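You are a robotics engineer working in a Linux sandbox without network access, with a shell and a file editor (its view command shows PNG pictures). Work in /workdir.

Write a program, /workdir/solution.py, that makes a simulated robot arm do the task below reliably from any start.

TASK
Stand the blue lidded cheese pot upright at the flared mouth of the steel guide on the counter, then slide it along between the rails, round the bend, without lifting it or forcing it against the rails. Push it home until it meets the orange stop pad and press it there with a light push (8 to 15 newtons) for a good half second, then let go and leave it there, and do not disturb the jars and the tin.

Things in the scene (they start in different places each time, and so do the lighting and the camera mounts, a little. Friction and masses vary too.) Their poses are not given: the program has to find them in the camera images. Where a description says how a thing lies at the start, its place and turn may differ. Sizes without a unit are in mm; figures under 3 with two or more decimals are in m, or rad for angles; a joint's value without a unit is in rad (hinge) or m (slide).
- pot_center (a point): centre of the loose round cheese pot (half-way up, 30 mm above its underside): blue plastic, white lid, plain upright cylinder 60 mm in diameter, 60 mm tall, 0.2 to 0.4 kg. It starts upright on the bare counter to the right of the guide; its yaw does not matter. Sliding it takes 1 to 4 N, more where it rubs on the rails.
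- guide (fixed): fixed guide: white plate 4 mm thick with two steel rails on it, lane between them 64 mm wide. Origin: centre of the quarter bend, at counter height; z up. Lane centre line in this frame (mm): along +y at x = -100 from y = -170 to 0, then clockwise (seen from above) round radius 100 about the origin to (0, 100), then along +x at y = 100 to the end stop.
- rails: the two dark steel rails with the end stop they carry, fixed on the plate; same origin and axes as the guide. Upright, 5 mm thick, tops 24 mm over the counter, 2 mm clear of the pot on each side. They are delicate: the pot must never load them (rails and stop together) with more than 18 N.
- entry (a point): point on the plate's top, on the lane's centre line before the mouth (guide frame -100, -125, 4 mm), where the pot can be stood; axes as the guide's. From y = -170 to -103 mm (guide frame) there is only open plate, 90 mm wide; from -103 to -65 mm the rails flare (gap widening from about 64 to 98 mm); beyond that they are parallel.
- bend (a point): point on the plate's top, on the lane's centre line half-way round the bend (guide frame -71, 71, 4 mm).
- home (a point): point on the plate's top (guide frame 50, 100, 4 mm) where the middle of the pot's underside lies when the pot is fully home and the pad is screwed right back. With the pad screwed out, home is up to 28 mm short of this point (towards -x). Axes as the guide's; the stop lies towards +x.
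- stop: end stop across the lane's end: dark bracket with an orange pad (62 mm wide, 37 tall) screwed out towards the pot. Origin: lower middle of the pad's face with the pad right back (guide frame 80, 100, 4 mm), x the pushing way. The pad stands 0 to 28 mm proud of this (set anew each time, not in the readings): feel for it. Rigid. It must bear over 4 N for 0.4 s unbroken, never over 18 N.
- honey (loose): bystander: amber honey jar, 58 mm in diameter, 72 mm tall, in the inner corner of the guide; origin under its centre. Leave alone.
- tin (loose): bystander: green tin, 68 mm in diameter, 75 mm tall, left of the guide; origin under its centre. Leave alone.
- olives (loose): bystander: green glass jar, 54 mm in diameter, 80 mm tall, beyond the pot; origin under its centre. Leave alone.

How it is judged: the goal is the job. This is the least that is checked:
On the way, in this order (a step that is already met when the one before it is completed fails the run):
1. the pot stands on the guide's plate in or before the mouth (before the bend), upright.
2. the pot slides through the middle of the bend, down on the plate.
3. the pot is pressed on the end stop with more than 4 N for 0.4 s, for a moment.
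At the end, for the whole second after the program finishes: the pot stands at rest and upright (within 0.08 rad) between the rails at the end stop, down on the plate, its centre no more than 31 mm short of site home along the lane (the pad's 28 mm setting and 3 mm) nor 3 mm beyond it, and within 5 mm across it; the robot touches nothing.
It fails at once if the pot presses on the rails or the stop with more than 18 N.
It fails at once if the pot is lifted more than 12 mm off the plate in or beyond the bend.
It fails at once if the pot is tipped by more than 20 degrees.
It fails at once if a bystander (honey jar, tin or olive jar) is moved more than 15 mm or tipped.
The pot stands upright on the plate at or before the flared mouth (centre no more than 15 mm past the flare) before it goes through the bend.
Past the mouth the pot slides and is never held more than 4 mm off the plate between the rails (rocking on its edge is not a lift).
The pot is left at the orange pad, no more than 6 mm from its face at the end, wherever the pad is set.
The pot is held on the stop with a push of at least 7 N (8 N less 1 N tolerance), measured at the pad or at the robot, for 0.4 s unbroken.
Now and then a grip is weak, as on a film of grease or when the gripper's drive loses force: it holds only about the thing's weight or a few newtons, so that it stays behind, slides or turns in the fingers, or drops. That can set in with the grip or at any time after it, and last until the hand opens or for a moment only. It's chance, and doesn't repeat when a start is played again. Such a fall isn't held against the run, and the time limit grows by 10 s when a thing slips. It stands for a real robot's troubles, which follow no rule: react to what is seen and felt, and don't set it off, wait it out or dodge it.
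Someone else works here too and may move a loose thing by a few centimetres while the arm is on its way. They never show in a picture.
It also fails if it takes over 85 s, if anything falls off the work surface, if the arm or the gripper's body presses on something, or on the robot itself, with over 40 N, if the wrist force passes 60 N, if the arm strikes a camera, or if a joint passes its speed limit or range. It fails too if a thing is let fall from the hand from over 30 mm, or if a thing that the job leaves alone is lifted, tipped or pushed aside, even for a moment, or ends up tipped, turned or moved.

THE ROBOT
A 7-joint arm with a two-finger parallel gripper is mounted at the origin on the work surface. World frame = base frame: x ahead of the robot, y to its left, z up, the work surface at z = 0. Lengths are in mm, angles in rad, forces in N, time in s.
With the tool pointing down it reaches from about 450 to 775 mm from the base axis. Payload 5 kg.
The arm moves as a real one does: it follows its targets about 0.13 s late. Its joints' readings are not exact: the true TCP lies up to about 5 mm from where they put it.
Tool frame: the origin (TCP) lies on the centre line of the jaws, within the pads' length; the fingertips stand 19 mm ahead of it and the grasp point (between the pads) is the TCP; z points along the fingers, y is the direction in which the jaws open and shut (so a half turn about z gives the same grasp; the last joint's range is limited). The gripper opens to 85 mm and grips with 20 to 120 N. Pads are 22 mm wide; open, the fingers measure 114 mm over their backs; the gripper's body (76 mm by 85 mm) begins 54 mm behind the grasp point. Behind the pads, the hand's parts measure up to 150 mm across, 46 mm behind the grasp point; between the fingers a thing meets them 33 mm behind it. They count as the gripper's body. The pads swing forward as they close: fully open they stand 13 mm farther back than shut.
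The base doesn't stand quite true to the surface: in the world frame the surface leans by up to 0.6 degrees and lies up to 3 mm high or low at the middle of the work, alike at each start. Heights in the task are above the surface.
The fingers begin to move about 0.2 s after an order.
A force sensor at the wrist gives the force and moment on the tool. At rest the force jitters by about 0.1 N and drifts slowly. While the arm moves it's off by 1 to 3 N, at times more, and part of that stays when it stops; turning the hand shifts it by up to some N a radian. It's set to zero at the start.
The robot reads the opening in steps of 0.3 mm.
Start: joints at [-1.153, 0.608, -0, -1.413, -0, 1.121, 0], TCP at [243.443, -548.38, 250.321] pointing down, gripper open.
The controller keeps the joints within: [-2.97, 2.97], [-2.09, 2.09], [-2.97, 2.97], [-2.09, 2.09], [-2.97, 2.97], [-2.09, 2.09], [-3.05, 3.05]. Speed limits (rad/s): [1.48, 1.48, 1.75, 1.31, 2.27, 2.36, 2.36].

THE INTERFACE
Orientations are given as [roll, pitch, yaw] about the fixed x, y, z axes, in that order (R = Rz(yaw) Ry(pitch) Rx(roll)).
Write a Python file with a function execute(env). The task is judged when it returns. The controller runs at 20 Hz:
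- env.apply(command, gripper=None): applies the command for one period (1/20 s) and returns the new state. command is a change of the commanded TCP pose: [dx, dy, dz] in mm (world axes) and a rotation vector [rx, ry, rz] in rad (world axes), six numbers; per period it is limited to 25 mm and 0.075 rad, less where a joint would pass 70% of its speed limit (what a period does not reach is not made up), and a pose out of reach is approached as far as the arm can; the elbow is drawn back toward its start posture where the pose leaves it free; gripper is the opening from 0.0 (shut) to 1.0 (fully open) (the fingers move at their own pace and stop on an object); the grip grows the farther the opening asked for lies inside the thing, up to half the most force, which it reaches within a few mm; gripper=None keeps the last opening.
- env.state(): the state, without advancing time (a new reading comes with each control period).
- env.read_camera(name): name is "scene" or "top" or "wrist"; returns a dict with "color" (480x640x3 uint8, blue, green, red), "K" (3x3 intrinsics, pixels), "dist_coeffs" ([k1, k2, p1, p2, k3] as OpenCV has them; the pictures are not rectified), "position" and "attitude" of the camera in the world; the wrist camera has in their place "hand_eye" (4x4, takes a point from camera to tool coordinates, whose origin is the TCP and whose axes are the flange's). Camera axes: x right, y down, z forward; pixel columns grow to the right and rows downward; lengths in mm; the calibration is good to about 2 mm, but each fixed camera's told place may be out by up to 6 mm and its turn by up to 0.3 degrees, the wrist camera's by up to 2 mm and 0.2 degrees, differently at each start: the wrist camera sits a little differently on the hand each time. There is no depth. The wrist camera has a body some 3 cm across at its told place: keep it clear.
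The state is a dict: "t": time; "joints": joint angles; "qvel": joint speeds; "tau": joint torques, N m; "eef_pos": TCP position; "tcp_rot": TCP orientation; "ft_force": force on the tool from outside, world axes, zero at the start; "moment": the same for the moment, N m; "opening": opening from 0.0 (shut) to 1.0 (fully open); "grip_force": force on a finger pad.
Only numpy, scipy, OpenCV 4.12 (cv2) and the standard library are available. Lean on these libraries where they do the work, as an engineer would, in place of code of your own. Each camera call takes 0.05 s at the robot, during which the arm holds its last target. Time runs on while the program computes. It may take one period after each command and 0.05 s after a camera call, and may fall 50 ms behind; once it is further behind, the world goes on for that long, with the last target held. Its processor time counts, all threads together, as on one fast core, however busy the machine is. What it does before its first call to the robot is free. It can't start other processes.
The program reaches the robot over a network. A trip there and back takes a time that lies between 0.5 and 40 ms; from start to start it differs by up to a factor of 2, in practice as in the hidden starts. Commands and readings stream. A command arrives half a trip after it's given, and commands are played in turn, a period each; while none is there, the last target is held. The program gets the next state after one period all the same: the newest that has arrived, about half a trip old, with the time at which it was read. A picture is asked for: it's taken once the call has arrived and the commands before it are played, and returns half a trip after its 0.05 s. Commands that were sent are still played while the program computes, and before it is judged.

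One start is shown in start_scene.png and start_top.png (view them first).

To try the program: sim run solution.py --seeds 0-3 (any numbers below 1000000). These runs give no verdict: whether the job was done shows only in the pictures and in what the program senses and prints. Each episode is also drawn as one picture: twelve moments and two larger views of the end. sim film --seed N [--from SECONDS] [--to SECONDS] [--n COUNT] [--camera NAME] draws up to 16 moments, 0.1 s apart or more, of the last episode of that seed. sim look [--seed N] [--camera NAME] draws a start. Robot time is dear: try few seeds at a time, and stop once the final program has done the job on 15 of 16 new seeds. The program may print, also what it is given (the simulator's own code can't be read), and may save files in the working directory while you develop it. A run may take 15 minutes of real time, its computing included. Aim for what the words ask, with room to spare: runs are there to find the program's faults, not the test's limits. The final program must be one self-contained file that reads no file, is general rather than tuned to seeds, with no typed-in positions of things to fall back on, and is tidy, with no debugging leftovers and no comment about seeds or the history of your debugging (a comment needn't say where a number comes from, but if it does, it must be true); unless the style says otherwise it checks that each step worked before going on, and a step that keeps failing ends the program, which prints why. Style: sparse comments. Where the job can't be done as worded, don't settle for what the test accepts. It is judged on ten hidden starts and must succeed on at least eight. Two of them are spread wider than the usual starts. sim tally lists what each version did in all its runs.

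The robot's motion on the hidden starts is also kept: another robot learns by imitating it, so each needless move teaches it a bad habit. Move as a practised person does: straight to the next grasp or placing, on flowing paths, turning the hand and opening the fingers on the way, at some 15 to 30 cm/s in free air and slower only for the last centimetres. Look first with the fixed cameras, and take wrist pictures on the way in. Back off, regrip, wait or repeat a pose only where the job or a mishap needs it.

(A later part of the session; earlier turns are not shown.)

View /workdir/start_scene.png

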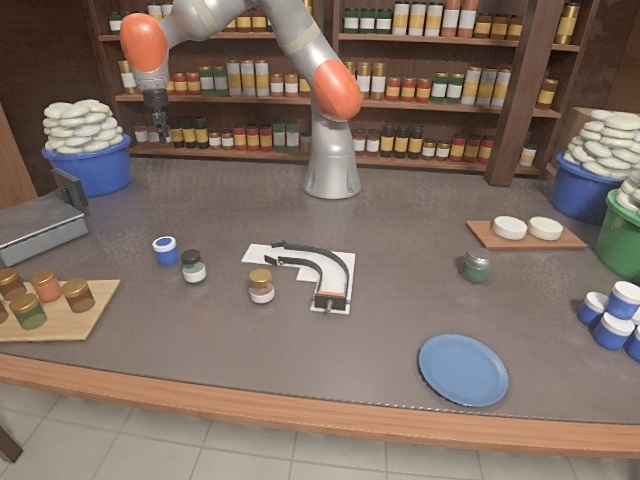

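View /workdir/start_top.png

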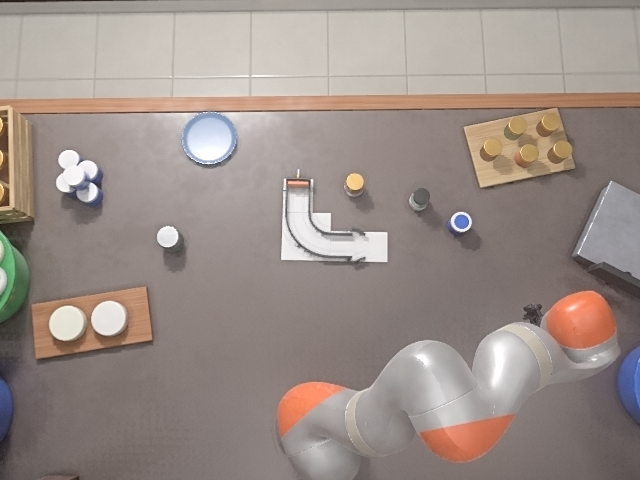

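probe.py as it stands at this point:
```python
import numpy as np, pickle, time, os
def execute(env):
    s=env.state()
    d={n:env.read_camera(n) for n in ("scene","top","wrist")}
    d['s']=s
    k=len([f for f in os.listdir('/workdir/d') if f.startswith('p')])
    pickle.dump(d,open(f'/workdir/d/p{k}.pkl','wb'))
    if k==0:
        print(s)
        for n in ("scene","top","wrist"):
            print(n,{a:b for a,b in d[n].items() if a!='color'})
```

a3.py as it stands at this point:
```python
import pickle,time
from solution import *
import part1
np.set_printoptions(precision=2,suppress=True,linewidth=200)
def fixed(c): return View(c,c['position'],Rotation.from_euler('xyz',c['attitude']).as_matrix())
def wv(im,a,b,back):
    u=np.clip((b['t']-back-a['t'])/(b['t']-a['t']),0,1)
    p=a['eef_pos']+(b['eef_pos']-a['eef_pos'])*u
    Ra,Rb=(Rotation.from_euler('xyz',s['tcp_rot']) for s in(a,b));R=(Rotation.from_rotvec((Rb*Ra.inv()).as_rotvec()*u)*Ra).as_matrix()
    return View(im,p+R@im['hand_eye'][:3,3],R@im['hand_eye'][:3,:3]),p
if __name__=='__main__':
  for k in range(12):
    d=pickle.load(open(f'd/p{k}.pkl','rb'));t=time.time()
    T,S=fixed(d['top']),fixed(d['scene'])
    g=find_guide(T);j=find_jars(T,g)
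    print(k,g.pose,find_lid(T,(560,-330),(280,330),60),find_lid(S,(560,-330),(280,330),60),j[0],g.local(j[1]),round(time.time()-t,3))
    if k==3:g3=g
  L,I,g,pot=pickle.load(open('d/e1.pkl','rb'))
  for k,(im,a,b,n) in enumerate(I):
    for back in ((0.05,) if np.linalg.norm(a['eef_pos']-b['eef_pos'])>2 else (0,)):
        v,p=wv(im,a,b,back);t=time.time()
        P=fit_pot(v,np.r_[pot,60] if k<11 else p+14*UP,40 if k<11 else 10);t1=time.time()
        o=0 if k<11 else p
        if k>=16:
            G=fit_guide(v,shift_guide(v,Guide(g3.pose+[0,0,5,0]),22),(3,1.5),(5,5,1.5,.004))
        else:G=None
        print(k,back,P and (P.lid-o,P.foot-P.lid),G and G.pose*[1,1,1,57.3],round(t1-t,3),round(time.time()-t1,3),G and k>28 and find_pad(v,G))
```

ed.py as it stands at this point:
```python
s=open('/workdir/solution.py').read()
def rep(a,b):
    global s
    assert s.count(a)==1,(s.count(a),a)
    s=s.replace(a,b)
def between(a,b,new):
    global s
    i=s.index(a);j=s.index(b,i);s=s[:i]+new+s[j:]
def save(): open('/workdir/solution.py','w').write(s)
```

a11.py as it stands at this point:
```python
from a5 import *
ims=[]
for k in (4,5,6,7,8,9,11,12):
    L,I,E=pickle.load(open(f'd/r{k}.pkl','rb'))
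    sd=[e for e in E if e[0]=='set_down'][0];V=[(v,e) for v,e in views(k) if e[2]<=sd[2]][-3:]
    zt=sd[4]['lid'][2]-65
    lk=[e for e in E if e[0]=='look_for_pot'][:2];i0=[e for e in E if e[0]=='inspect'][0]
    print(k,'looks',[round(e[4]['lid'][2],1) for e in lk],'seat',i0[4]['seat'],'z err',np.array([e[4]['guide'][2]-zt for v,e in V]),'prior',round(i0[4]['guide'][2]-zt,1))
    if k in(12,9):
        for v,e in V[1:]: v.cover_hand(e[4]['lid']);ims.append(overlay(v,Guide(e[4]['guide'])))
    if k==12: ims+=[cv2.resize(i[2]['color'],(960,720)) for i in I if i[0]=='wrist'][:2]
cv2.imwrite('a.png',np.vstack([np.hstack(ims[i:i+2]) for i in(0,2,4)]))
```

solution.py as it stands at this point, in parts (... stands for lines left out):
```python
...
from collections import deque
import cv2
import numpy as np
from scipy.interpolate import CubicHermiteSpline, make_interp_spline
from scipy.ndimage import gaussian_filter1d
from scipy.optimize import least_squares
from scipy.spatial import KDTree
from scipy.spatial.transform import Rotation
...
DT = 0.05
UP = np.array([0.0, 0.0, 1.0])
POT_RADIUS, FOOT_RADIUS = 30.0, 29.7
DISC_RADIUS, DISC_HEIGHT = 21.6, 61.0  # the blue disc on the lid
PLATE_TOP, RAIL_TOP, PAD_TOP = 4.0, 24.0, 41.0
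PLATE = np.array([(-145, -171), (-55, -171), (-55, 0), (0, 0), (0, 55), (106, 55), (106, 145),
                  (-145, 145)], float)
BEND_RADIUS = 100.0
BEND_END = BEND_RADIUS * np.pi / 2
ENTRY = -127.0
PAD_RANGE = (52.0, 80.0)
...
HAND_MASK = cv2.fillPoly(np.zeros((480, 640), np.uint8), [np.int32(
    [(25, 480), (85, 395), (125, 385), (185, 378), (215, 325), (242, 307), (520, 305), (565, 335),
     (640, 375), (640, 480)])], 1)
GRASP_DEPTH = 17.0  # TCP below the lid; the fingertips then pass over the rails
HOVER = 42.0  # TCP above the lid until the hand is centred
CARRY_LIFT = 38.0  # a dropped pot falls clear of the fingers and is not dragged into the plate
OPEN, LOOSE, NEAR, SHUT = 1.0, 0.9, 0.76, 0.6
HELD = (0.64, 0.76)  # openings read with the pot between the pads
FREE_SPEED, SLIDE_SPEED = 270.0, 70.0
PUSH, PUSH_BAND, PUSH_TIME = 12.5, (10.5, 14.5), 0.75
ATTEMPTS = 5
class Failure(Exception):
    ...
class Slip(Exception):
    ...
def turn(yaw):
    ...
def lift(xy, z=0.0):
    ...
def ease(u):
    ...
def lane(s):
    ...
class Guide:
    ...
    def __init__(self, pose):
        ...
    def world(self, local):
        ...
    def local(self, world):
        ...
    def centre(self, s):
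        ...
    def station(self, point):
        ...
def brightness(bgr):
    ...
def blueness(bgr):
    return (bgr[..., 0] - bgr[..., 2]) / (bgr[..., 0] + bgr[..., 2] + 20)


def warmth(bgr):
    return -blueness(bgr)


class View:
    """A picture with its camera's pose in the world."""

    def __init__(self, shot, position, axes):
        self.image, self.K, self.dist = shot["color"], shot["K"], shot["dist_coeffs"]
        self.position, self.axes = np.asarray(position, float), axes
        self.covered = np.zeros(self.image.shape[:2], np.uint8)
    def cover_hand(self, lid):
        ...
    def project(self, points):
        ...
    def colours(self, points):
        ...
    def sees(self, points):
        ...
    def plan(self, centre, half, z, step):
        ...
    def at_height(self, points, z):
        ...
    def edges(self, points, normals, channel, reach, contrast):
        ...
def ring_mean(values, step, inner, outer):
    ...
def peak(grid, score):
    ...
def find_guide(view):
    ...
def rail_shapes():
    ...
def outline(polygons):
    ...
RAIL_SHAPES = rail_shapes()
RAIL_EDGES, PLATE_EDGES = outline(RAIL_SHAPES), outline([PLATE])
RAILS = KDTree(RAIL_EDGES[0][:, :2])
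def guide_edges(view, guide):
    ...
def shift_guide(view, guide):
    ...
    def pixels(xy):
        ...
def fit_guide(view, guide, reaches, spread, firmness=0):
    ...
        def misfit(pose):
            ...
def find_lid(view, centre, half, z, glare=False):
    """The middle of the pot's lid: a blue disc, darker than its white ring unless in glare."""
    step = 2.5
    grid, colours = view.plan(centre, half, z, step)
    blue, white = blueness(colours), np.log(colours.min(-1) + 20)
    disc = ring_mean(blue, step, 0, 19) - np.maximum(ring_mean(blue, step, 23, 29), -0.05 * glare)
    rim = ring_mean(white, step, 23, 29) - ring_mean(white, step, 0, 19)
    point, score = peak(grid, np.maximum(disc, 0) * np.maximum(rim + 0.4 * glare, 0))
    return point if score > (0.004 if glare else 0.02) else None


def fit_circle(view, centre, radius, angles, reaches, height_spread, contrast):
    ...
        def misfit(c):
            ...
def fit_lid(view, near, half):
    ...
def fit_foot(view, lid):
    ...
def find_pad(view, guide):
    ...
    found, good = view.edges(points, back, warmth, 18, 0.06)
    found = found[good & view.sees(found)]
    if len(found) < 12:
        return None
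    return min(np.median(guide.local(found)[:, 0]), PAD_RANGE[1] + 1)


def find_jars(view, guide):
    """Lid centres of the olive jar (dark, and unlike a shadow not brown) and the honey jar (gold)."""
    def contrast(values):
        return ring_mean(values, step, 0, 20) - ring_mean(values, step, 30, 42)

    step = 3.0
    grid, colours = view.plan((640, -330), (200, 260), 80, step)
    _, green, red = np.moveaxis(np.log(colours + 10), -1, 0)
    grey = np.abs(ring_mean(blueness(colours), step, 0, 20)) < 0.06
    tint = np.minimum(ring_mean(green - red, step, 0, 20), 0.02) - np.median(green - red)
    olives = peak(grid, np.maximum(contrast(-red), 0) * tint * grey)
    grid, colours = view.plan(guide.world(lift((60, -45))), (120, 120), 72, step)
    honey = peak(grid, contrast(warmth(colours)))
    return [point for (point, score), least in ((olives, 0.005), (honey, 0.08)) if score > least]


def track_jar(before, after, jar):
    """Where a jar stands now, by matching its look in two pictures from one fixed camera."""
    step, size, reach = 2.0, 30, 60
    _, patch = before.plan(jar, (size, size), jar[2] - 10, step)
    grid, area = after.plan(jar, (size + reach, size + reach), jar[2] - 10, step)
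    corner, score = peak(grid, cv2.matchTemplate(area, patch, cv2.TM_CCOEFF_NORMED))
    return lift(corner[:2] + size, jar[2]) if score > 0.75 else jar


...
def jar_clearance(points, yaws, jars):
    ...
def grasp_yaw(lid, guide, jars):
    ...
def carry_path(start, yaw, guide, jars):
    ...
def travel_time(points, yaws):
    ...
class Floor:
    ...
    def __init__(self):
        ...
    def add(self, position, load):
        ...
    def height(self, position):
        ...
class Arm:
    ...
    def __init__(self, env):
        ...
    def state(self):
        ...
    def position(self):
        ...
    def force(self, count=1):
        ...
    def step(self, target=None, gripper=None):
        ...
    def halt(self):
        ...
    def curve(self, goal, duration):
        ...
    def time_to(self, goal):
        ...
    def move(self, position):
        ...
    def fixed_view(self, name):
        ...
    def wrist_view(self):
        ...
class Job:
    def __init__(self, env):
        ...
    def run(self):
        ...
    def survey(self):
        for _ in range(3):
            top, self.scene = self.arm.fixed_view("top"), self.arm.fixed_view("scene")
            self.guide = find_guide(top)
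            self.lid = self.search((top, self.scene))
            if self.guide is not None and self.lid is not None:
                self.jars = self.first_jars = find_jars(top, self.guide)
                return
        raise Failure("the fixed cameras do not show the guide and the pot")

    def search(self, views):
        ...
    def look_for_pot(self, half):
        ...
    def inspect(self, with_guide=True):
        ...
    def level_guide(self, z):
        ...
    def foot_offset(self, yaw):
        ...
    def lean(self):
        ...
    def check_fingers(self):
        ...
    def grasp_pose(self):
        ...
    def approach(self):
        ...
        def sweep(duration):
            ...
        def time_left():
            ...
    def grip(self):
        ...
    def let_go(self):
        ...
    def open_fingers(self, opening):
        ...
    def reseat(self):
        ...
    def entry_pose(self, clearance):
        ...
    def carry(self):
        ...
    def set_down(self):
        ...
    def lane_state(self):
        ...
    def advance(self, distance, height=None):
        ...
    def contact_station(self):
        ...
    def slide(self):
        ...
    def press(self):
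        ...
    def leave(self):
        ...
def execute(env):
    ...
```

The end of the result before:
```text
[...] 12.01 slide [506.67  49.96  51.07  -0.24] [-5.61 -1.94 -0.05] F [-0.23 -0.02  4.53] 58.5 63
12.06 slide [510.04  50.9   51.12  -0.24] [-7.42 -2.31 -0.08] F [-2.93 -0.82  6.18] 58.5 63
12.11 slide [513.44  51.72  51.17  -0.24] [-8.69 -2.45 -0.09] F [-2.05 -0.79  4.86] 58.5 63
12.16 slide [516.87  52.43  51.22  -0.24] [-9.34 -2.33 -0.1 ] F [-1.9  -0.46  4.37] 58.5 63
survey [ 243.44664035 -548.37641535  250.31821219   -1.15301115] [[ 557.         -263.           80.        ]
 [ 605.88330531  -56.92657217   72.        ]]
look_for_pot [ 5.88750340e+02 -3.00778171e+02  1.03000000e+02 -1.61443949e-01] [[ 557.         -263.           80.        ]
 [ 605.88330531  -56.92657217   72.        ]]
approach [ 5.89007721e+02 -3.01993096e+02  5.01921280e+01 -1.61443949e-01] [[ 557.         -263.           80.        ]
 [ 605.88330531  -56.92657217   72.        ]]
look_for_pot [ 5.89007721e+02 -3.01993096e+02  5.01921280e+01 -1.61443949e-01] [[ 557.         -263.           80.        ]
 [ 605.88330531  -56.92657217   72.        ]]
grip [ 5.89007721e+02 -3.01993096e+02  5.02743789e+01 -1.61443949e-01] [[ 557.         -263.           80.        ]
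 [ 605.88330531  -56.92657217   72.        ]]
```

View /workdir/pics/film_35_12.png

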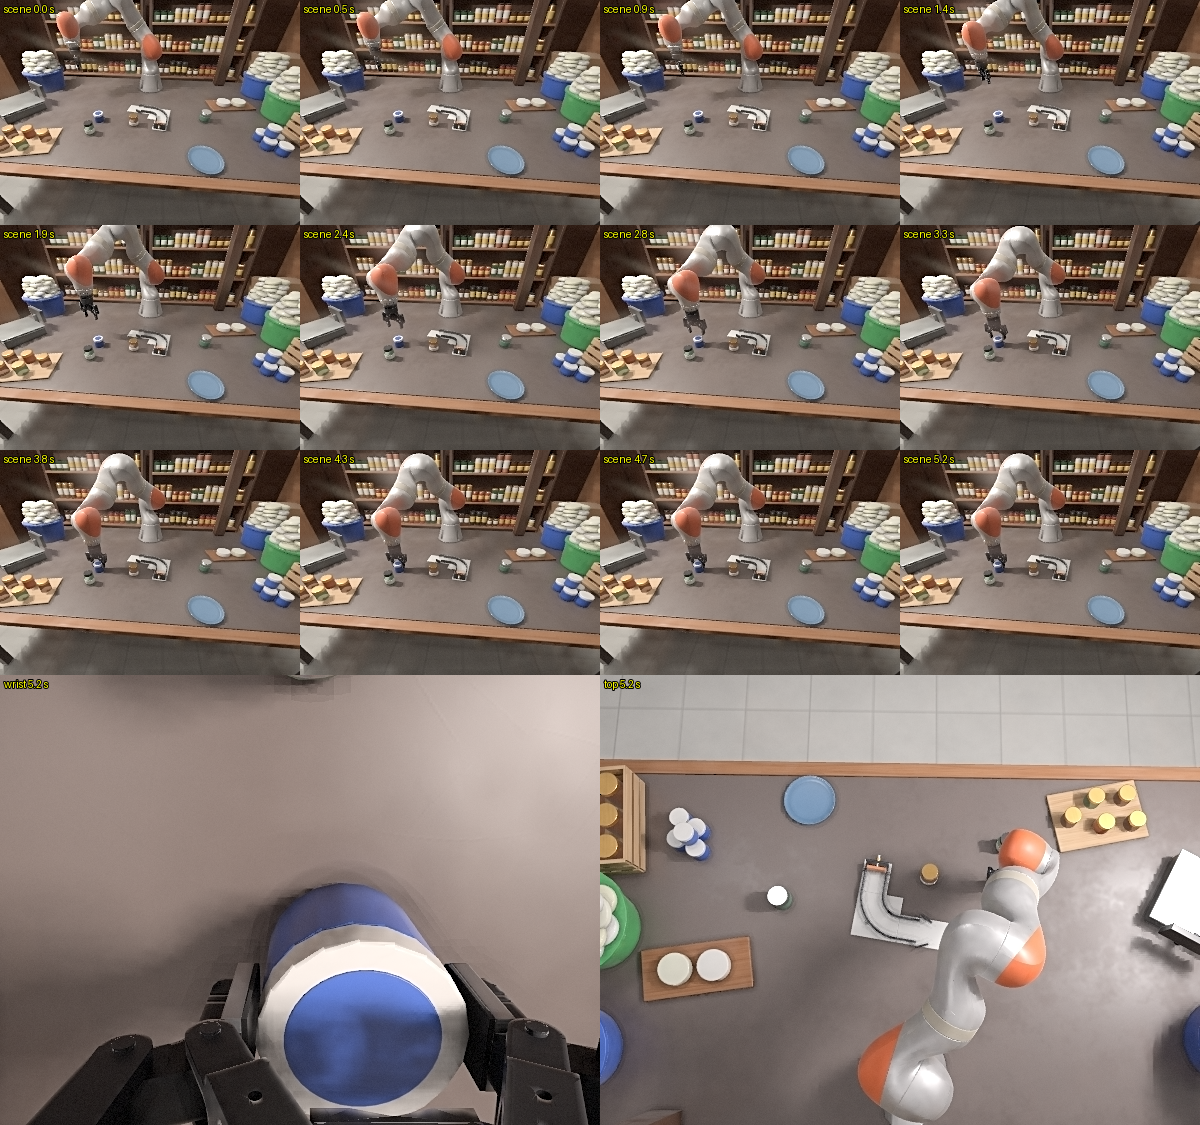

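```bash
cd /workdir; cat > probe.py <<'E'
import pickle
def execute(env):
    d={n:env.read_camera(n) for n in ("scene","top")}
    pickle.dump(d,open('/workdir/d/q%d.pkl'%int(d['top']['position'].sum()*1000),'wb'))
E
sim run probe.py --seeds 100-119 | grep -c ran; cat > a12.py <<'E'
from a3 import *
import glob
D=[pickle.load(open(f,'rb')) for f in sorted(glob.glob('d/[pq]*.pkl'))]
for k in (15,16):
    I=pickle.load(open(f'd/r{k}.pkl','rb'))[1];D.append({'top':I[0][2],'scene':I[1][2]})
if __name__=='__main__':
  ims=[]
  for d in D:
    T,S=fixed(d['top']),fixed(d['scene']);g=find_guide(T);lid=find_lid(T,(560,-200),(280,460),61)
    j=find_jars(T,g) if len(sys.argv)<2 else find_jars(T,S,g,lid)
    r=np.linalg.norm(g.centre(np.arange(-127,207,5.))[:,:2],axis=1)
    print(g.pose.round(2),lid,find_lid(S,(560,-200),(280,460),61),r.min().round(),r.max().round(),[np.linalg.norm((q-lid)[:2]).round() for q in j])
    im=d['top']['color'].copy();im2=d['scene']['color'].copy()
    for p in j+[lid]: cv2.drawMarker(im,tuple(T.project(p).astype(int)),(0,0,255),0,8)
    ims.append(np.vstack([im[130:310,260:540],im2[190:330,70:350]]))
  ims+=[ims[0]*0]*7
  cv2.imwrite('a.png',np.vstack([np.hstack(ims[i:i+7]) for i in range(0,len(D),7)]))
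E
sed -i 's/^import glob/import glob,sys/' a12.py; python3 a12.py
```

View /workdir/a.png

```text
20
[544.94 -17.31   0.    -0.25] [ 512.5 -227.5   61. ] [ 505. -230.   61.] 433.0 618.0 [np.float64(170.0), np.float64(186.0)]
[596.77  -7.84   0.    -0.21] [ 432.5 -477.5   61. ] [ 427.5 -475.    61. ] 486.0 667.0 [np.float64(335.0), np.float64(467.0)]
[561.07  51.69  -0.    -0.18] [ 422.5 -385.    61. ] [ 430. -385.   61.] 444.0 640.0 [np.float64(228.0), np.float64(442.0)]
[523.15 -48.24  -0.    -0.23] [ 480.  -492.5   61. ] [ 485.  -502.5   61. ] 420.0 592.0 [np.float64(265.0), np.float64(388.0)]
[565.4  -28.21  -0.    -0.21] [ 485. -325.   61.] [ 477.5 -332.5   61. ] 459.0 634.0 [np.float64(177.0), np.float64(287.0)]
[602.68  52.71   0.     0.04] [ 517.5 -372.5   61. ] [ 520. -365.   61.] 504.0 663.0 [np.float64(211.0), np.float64(399.0)]
[490.77 207.05  -0.     0.22] [ 547.5 -305.    61. ] [ 560. -315.   61.] 424.0 602.0 [np.float64(124.0), np.float64(484.0)]
[524.88  25.82  -0.    -0.11] [ 372.5 -362.5   61. ] [ 370. -370.   61.] 419.0 594.0 [np.float64(305.0), np.float64(409.0)]
[535.28  -4.04  -0.    -0.06] [ 530.  -437.5   61. ] [ 525. -440.   61.] 435.0 594.0 [np.float64(230.0), np.float64(365.0)]
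[588.29  77.    -0.    -0.13] [ 532.5 -302.5   61. ] [ 522.5 -297.5   61. ] 474.0 669.0 [np.float64(114.0), np.float64(332.0)]
[589.57  72.12   0.     0.14] [ 417.5 -392.5   61. ] [ 422.5 -387.5   61. ] 494.0 646.0 [np.float64(240.0), np.float64(482.0)]
[631.9    8.8    0.     0.14] [ 645. -270.   61.] [ 635.  -272.5   61. ] 532.0 674.0 [np.float64(118.0), np.float64(243.0)]
[540.34  97.46   0.    -0.18] [ 515. -295.   61.] [ 502.5 -310.    61. ] 420.0 632.0 [np.float64(44.0), np.float64(329.0)]
[530.25  36.21  -0.    -0.18] [ 520.  -402.5   61. ] [ 522.5 -407.5   61. ] 415.0 607.0 [np.float64(208.0), np.float64(365.0)]
[539.37  42.51  -0.     0.22] [ 387.5 -402.5   61. ] [ 395.  -412.5   61. ] 441.0 582.0 [np.float64(332.0), np.float64(467.0)]
[568.31 -52.76  -0.    -0.23] [ 582.5 -292.5   61. ] [ 577.5 -285.    61. ] 465.0 637.0 [np.float64(79.0), np.float64(200.0)]
[601.45  26.71  -0.    -0.08] [ 372.5 -450.    61. ] [ 480. -375.   61.] 497.0 667.0 [np.float64(336.0), np.float64(540.0)]
[548.52  77.59  -0.    -0.02] [ 352.5 -327.5   61. ] [ 342.5 -327.5   61. ] 447.0 622.0 [np.float64(285.0), np.float64(435.0)]
[527.64 -72.99  -0.     0.  ] [ 560. -380.   61.] [ 575.  -372.5   61. ] 433.0 574.0 [np.float64(47.0), np.float64(261.0)]
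[592.58 -41.09   0.     0.16] [ 355. -255.   61.] [ 355.  -257.5   61. ] 494.0 625.0 [np.float64(173.0), np.float64(352.0)]
[563.04 132.04  -0.    -0.  ] [ 417.5 -257.5   61. ] [ 397.5 -275.    61. ] 463.0 652.0 [np.float64(257.0), np.float64(399.0)]
[627.71  30.08   0.     0.05] [ 555. -320.   61.] [ 537.5 -322.5   61. ] 528.0 681.0 [np.float64(157.0), np.float64(339.0)]
[524.77 -43.53  -0.     0.18] [ 452.5 -445.    61. ] [ 447.5 -460.    61. ] 427.0 555.0 [np.float64(287.0), np.float64(393.0)]
[488.68 -16.83   0.     0.1 ] [ 457.5 -365.    61. ] [ 452.5 -357.5   61. ] 389.0 531.0 [np.float64(254.0), np.float64(305.0)]
[566.74  48.94   0.    -0.1 ] [ 530. -405.   61.] [ 517.5 -410.    61. ] 459.0 639.0 [np.float64(39.0), np.float64(392.0)]
[604.46  -4.    -0.    -0.07] [ 525. -330.   61.] [ 515.  -327.5   61. ] 503.0 664.0 [np.float64(273.0), np.float64(306.0)]
[542.84 -36.76   0.    -0.07] [ 462.5 -442.5   61. ] [ 462.5 -450.    61. ] 444.0 599.0 [np.float64(254.0), np.float64(395.0)]
[536.29 147.95   0.    -0.14] [ 405. -330.   61.] [ 405.  -332.5   61. ] 421.0 643.0 [np.float64(254.0), np.float64(448.0)]
[567.72  57.6    0.    -0.24] [ 397.5 -320.    61. ] [ 397.5 -330.    61. ] 442.0 652.0 [np.float64(304.0), np.float64(372.0)]
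[533.42  40.01  -0.     0.12] [ 557.5 -282.5   61. ] [ 562.5 -275.    61. ] 435.0 585.0 [np.float64(92.0), np.float64(280.0)]
[577.02  10.17   0.     0.05] [ 622.5 -285.    61. ] [ 617.5 -285.    61. ] 477.0 628.0 [np.float64(108.0), np.float64(259.0)]
[521.04 -13.04  -0.     0.08] [ 567.5 -395.    61. ] [ 645. -335.   61.] 421.0 566.0 [np.float64(180.0), np.float64(330.0)]
[535.9   24.13  -0.    -0.16] [ 585.  -297.5   61. ] [ 590.  -302.5   61. ] 425.0 608.0 [np.float64(44.0), np.float64(241.0)]
[621.55 -27.24   0.    -0.12] [ 565. -285.   61.] [ 550.  -292.5   61. ] 520.0 682.0 [np.float64(109.0), np.float64(233.0)]
```

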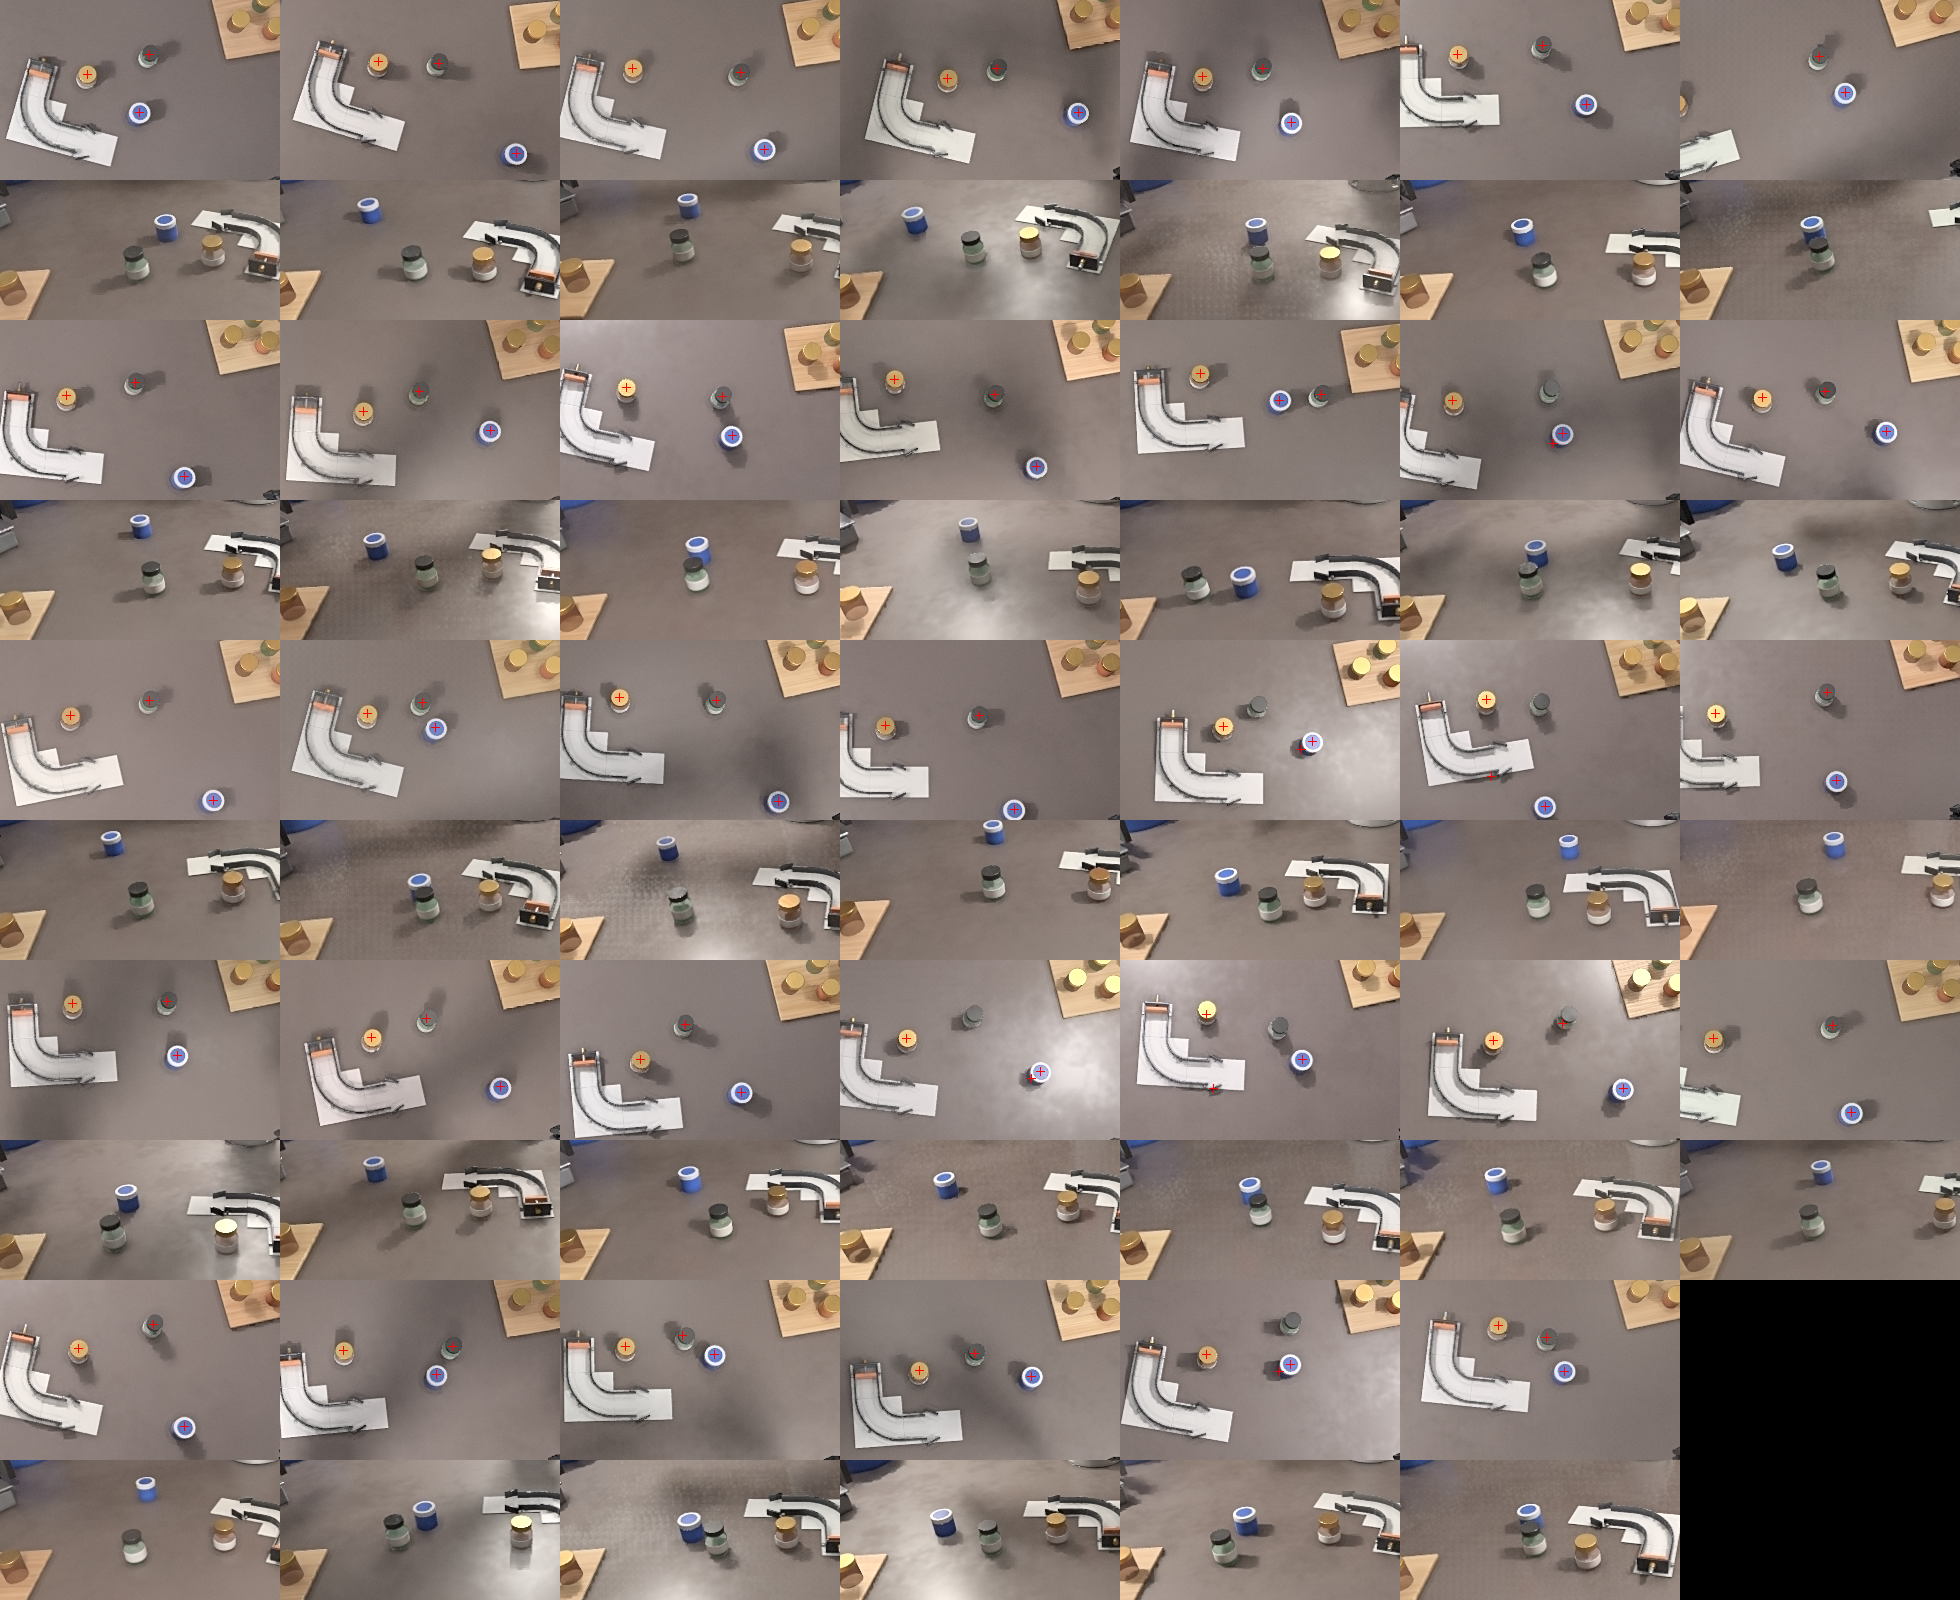

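```bash
cd /workdir; python3 - <<'E'
from ed import *
import ed
between('def find_jars','def track_jar','''def find_jars(top, scene, guide, lid):
    """Lid centres of the olive jar (dark lid, green shoulder) and the honey jar (gold lid)."""
    def contrast(values):
        return ring_mean(values, step, 0, 20) - ring_mean(values, step, 30, 42)

    step, area = 3.0, ((640, -300), (220, 280))
    blue, green, red = np.moveaxis(np.log(scene.plan(*area, 55, step)[1] + 10), -1, 0)
    shoulder = ring_mean(green - np.maximum(blue, red), step, 0, 20)
    shoulder = cv2.dilate(shoulder - np.median(shoulder), np.ones((9, 9)))
    grid, colours = top.plan(*area, 80, step)
    dark = np.maximum(contrast(-np.log(colours.max(-1) + 10)), 0)
    olives = peak(grid, dark * shoulder * (np.linalg.norm((grid - lid)[..., :2], axis=-1) > 57))
    grid, colours = top.plan(guide.world(lift((60, -45))), (120, 120), 72, step)
    honey = peak(grid, contrast(warmth(colours)))
    print('%.3f %.2f'%(olives[1],honey[1]),end=' ')
    return [point for (point, score), least in ((olives, 0.008), (honey, 0.06)) if score > least]


''')
rep('find_jars(top, self.guide)','find_jars(top, self.scene, self.guide, self.lid)')
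rep('''    disc = ring_mean(blue, step, 0, 19) - np.maximum(ring_mean(blue, step, 23, 29), -0.05 * glare)''',
'''    disc = ring_mean(blue, step, 0, 19) + 0.05 * glare - 2 * ring_mean(np.maximum(blue, 0), step, 24, 30)''')
save()
E
python3 a12.py x | sed 's/np.float64//g'
```

View /workdir/a.png

```text
0.049 0.21 [544.94 -17.31   0.    -0.25] [ 512.5 -227.5   61. ] [ 505. -230.   61.] 433.0 618.0 [(177.0), (186.0)]
0.048 0.20 [596.77  -7.84   0.    -0.21] [ 432.5 -477.5   61. ] [ 427.5 -475.    61. ] 486.0 667.0 [(341.0), (467.0)]
0.035 0.20 [561.07  51.69  -0.    -0.18] [ 422.5 -385.    61. ] [ 430. -385.   61.] 444.0 640.0 [(235.0), (442.0)]
0.048 0.21 [523.15 -48.24  -0.    -0.23] [ 480.  -492.5   61. ] [ 485.  -502.5   61. ] 420.0 592.0 [(267.0), (388.0)]
0.061 0.21 [565.4  -28.21  -0.    -0.21] [ 485. -325.   61.] [ 477.5 -332.5   61. ] 459.0 634.0 [(183.0), (287.0)]
0.049 0.20 [602.68  52.71   0.     0.04] [ 517.5 -372.5   61. ] [ 520. -365.   61.] 504.0 663.0 [(218.0), (399.0)]
0.034 0.21 [490.77 207.05  -0.     0.22] [ 547.5 -305.    61. ] [ 560. -315.   61.] 424.0 602.0 [(134.0), (484.0)]
0.035 0.21 [524.88  25.82  -0.    -0.11] [ 372.5 -362.5   61. ] [ 370. -370.   61.] 419.0 594.0 [(312.0), (409.0)]
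0.033 0.18 [535.28  -4.04  -0.    -0.06] [ 530.  -437.5   61. ] [ 525. -440.   61.] 435.0 594.0 [(234.0), (365.0)]
0.049 0.18 [588.29  77.    -0.    -0.13] [ 532.5 -302.5   61. ] [ 522.5 -297.5   61. ] 474.0 669.0 [(117.0), (332.0)]
0.020 0.20 [589.57  72.12   0.     0.14] [ 417.5 -392.5   61. ] [ 422.5 -387.5   61. ] 494.0 646.0 [(249.0), (482.0)]
0.051 0.21 [631.9    8.8    0.     0.14] [ 647.5 -270.    61. ] [ 635.  -272.5   61. ] 532.0 674.0 [(119.0), (243.0)]
0.017 0.20 [540.34  97.46   0.    -0.18] [ 515. -295.   61.] [ 502.5 -310.    61. ] 420.0 632.0 [(162.0), (329.0)]
0.059 0.20 [530.25  36.21  -0.    -0.18] [ 520.  -402.5   61. ] [ 522.5 -407.5   61. ] 415.0 607.0 [(206.0), (365.0)]
0.042 0.19 [539.37  42.51  -0.     0.22] [ 387.5 -402.5   61. ] [ 395.  -412.5   61. ] 441.0 582.0 [(339.0), (467.0)]
0.048 0.19 [568.31 -52.76  -0.    -0.23] [ 582.5 -292.5   61. ] [ 577.5 -285.    61. ] 465.0 637.0 [(88.0), (200.0)]
0.036 0.20 [601.45  26.71  -0.    -0.08] [ 372.5 -450.    61. ] [ 377.5 -427.5   61. ] 497.0 667.0 [(369.0), (540.0)]
0.048 0.22 [548.52  77.59  -0.    -0.02] [ 352.5 -327.5   61. ] [ 342.5 -327.5   61. ] 447.0 622.0 [(292.0), (435.0)]
0.026 0.18 [527.64 -72.99  -0.     0.  ] [ 560. -380.   61.] [ 575.  -372.5   61. ] 433.0 574.0 [(295.0), (261.0)]
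0.042 0.16 [592.58 -41.09   0.     0.16] [ 355. -255.   61.] [ 355.  -257.5   61. ] 494.0 625.0 [(308.0), (352.0)]
0.043 0.16 [563.04 132.04  -0.    -0.  ] [ 417.5 -257.5   61. ] [ 397.5 -275.    61. ] 463.0 652.0 [(258.0), (399.0)]
0.039 0.19 [627.71  30.08   0.     0.05] [ 555. -320.   61.] [ 537.5 -322.5   61. ] 528.0 681.0 [(161.0), (339.0)]
0.022 0.19 [524.77 -43.53  -0.     0.18] [ 452.5 -445.    61. ] [ 447.5 -460.    61. ] 427.0 555.0 [(291.0), (393.0)]
0.048 0.20 [488.68 -16.83   0.     0.1 ] [ 460. -365.   61.] [ 452.5 -357.5   61. ] 389.0 531.0 [(258.0), (304.0)]
0.028 0.19 [566.74  48.94   0.    -0.1 ] [ 530. -405.   61.] [ 517.5 -412.5   61. ] 459.0 639.0 [(258.0), (392.0)]
0.040 0.12 [604.46  -4.    -0.    -0.07] [ 525. -330.   61.] [ 515.  -327.5   61. ] 503.0 664.0 [(115.0), (306.0)]
0.027 0.18 [542.84 -36.76   0.    -0.07] [ 462.5 -442.5   61. ] [ 462.5 -450.    61. ] 444.0 599.0 [(405.0), (395.0)]
0.041 0.20 [536.29 147.95   0.    -0.14] [ 405. -330.   61.] [ 405.  -332.5   61. ] 421.0 643.0 [(260.0), (448.0)]
0.048 0.21 [567.72  57.6    0.    -0.24] [ 397.5 -320.    61. ] [ 397.5 -330.    61. ] 442.0 652.0 [(313.0), (372.0)]
0.047 0.20 [533.42  40.01  -0.     0.12] [ 557.5 -282.5   61. ] [ 562.5 -275.    61. ] 435.0 585.0 [(100.0), (280.0)]
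0.026 0.21 [577.02  10.17   0.     0.05] [ 622.5 -285.    61. ] [ 617.5 -285.    61. ] 477.0 628.0 [(126.0), (259.0)]
0.029 0.21 [521.04 -13.04  -0.     0.08] [ 567.5 -395.    61. ] [ 642.5 -335.    61. ] 421.0 566.0 [(182.0), (330.0)]
0.038 0.21 [535.9   24.13  -0.    -0.16] [ 585.  -297.5   61. ] [ 587.5 -302.5   61. ] 425.0 608.0 [(129.0), (241.0)]
0.042 0.19 [621.55 -27.24   0.    -0.12] [ 565.  -287.5   61. ] [ 550.  -292.5   61. ] 520.0 682.0 [(112.0), (235.0)]
```

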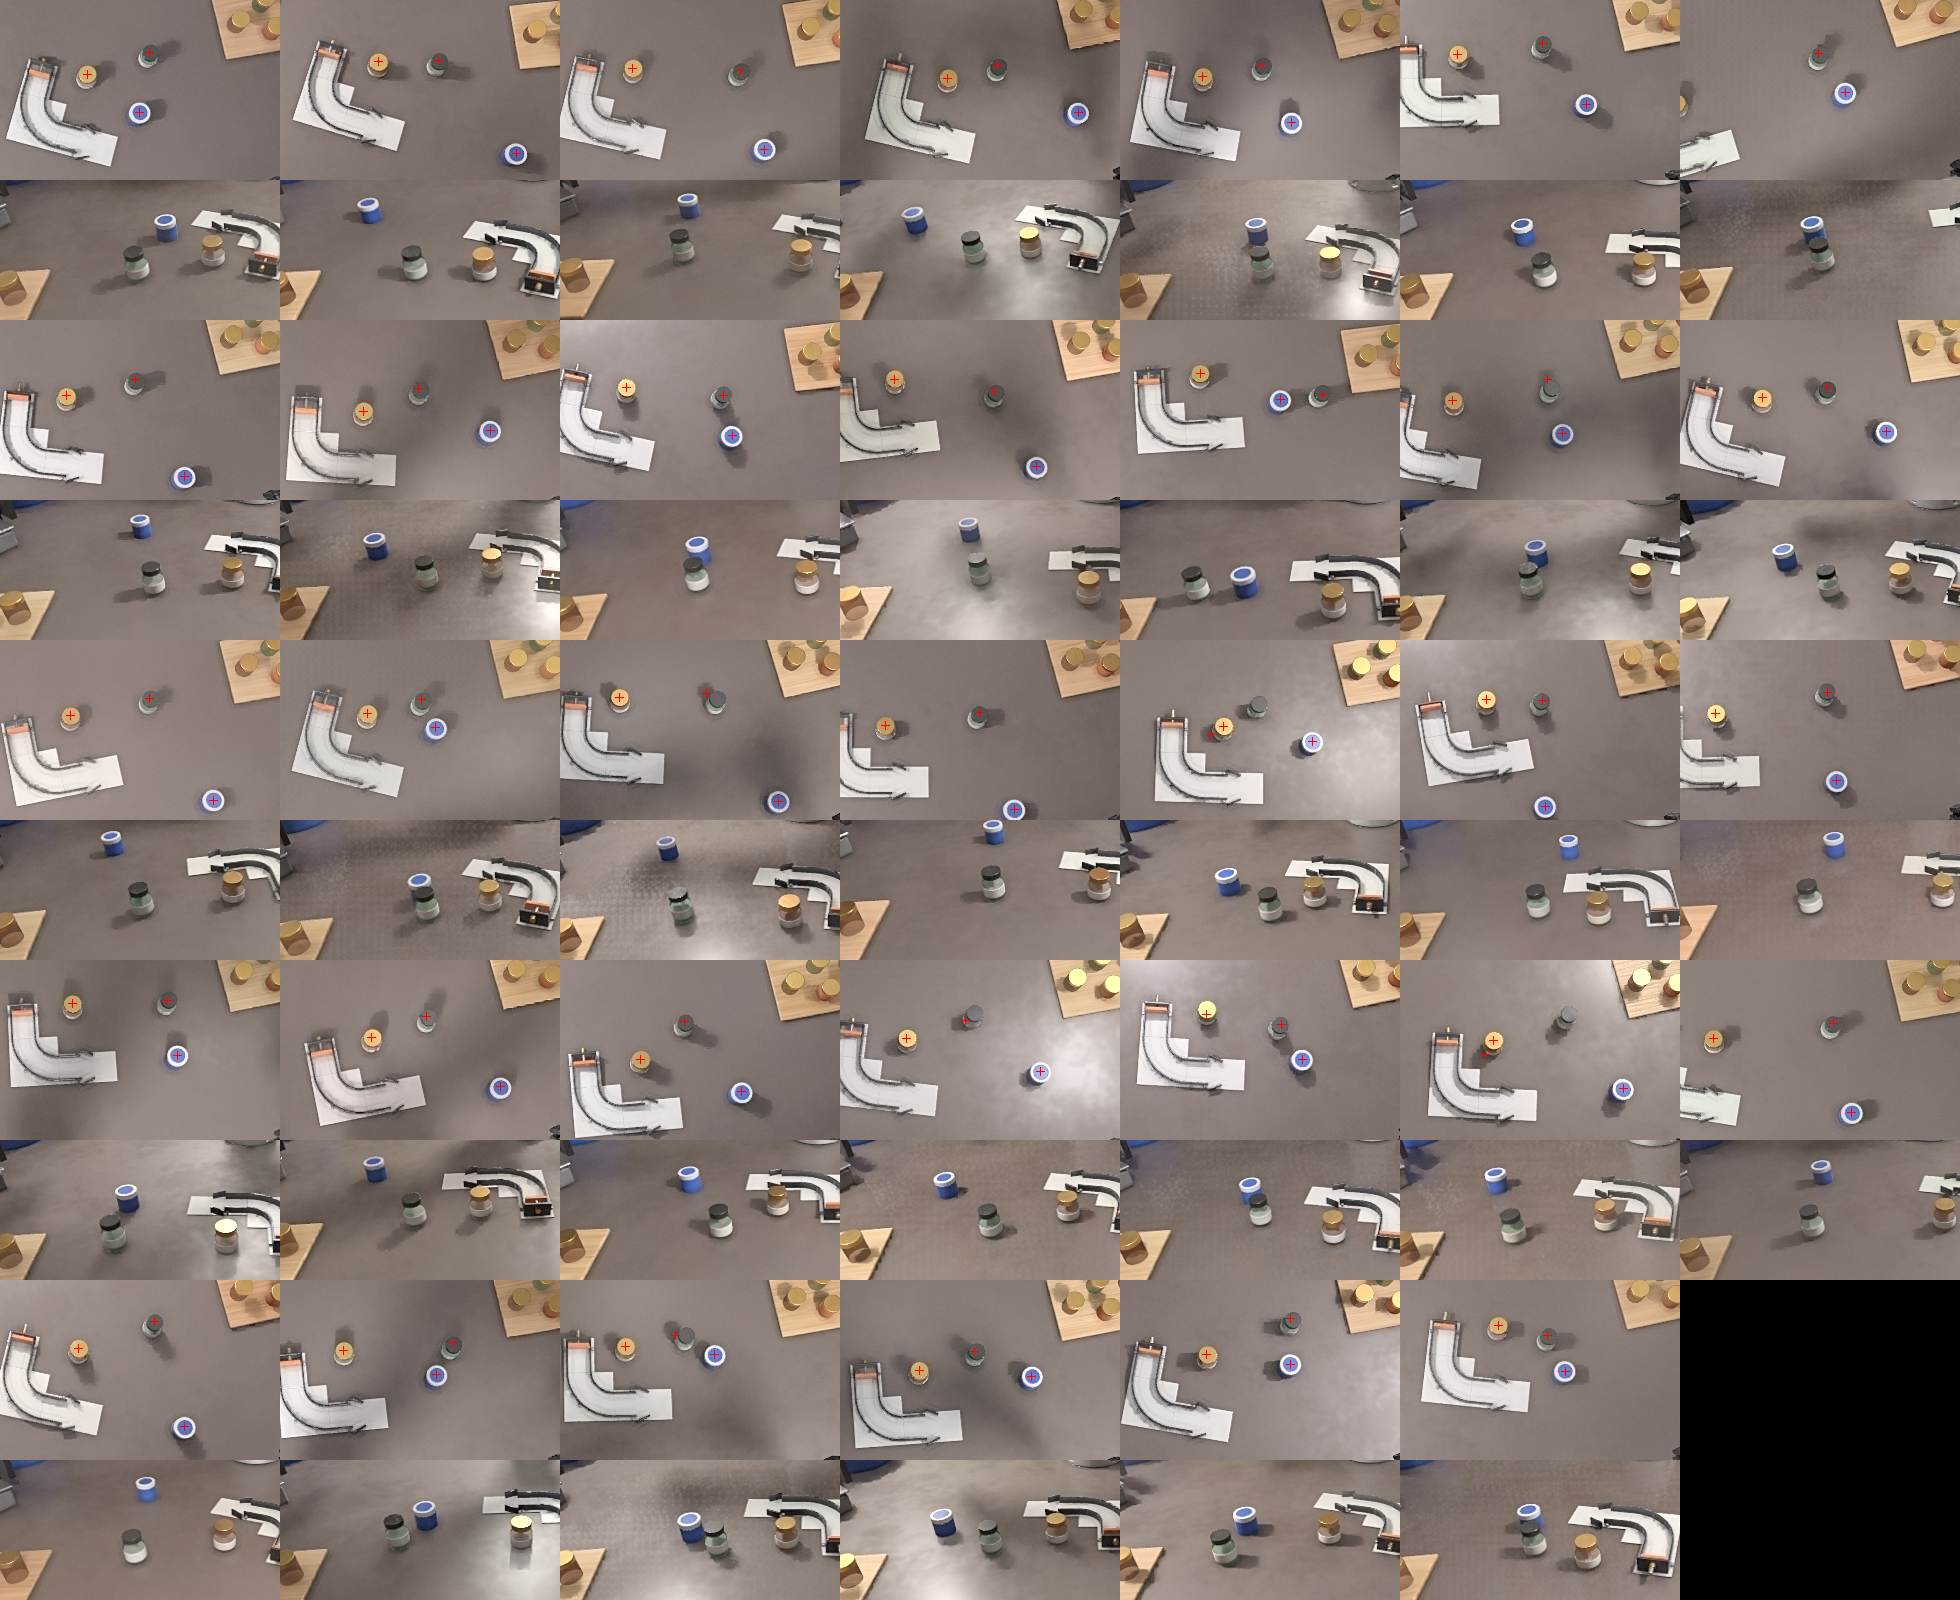

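```bash
cd /workdir; python3 - <<'E'
from ed import *
between('def find_jars','def track_jar','''def find_jars(top, scene, guide):
    """Lid centres of the honey jar (gold lid) and the olive jar (green on the brown counter)."""
    def spot(values):
        return np.maximum(ring_mean(values, step, 0, 24) - ring_mean(values, step, 34, 46), 0)

    step, area = 3.0, ((640, -300), (220, 280))
    grid, colours = top.plan(guide.world(lift((60, -45))), (120, 120), 72, step)
    honey, gold = peak(grid, spot(warmth(colours)))
    grid, colours = top.plan(*area, 62, step)
    from_front = cv2.dilate(spot(greenness(scene.plan(*area, 62, step)[1])), np.ones((7, 7)))
    apart = np.linalg.norm((grid - honey)[..., :2], axis=-1) > 50
    olives, green = peak(grid, np.sqrt(spot(greenness(colours)) * from_front) * apart)
    print('%.3f %.2f'%(green,gold),end=' ')
    return [honey] * int(gold > 0.06) + [lift(olives[:2], 80)] * int(green > 0.025)


''')
rep('class View:','''def greenness(bgr):
    return np.log((bgr[..., 1] + 10) / (np.maximum(bgr[..., 0], bgr[..., 2]) + 10))


class View:''')
rep('self.guide, self.lid)\n                return','self.guide)\n                return')
save()
E
sed -i 's/find_jars(T,S,g,lid)/find_jars(T,S,g)/; s/ims.append(np.vstack(\[im\[130:310,260:540\],im2\[190:330,70:350\]\]))/ims.append(im[130:310,260:540])/' a12.py; python3 a12.py x | sed 's/np.float64//g' | awk '{print $1,$2,$(NF-1),$NF}' | column -c 200
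```

View /workdir/a.png

```text
bash: column: command not found
```

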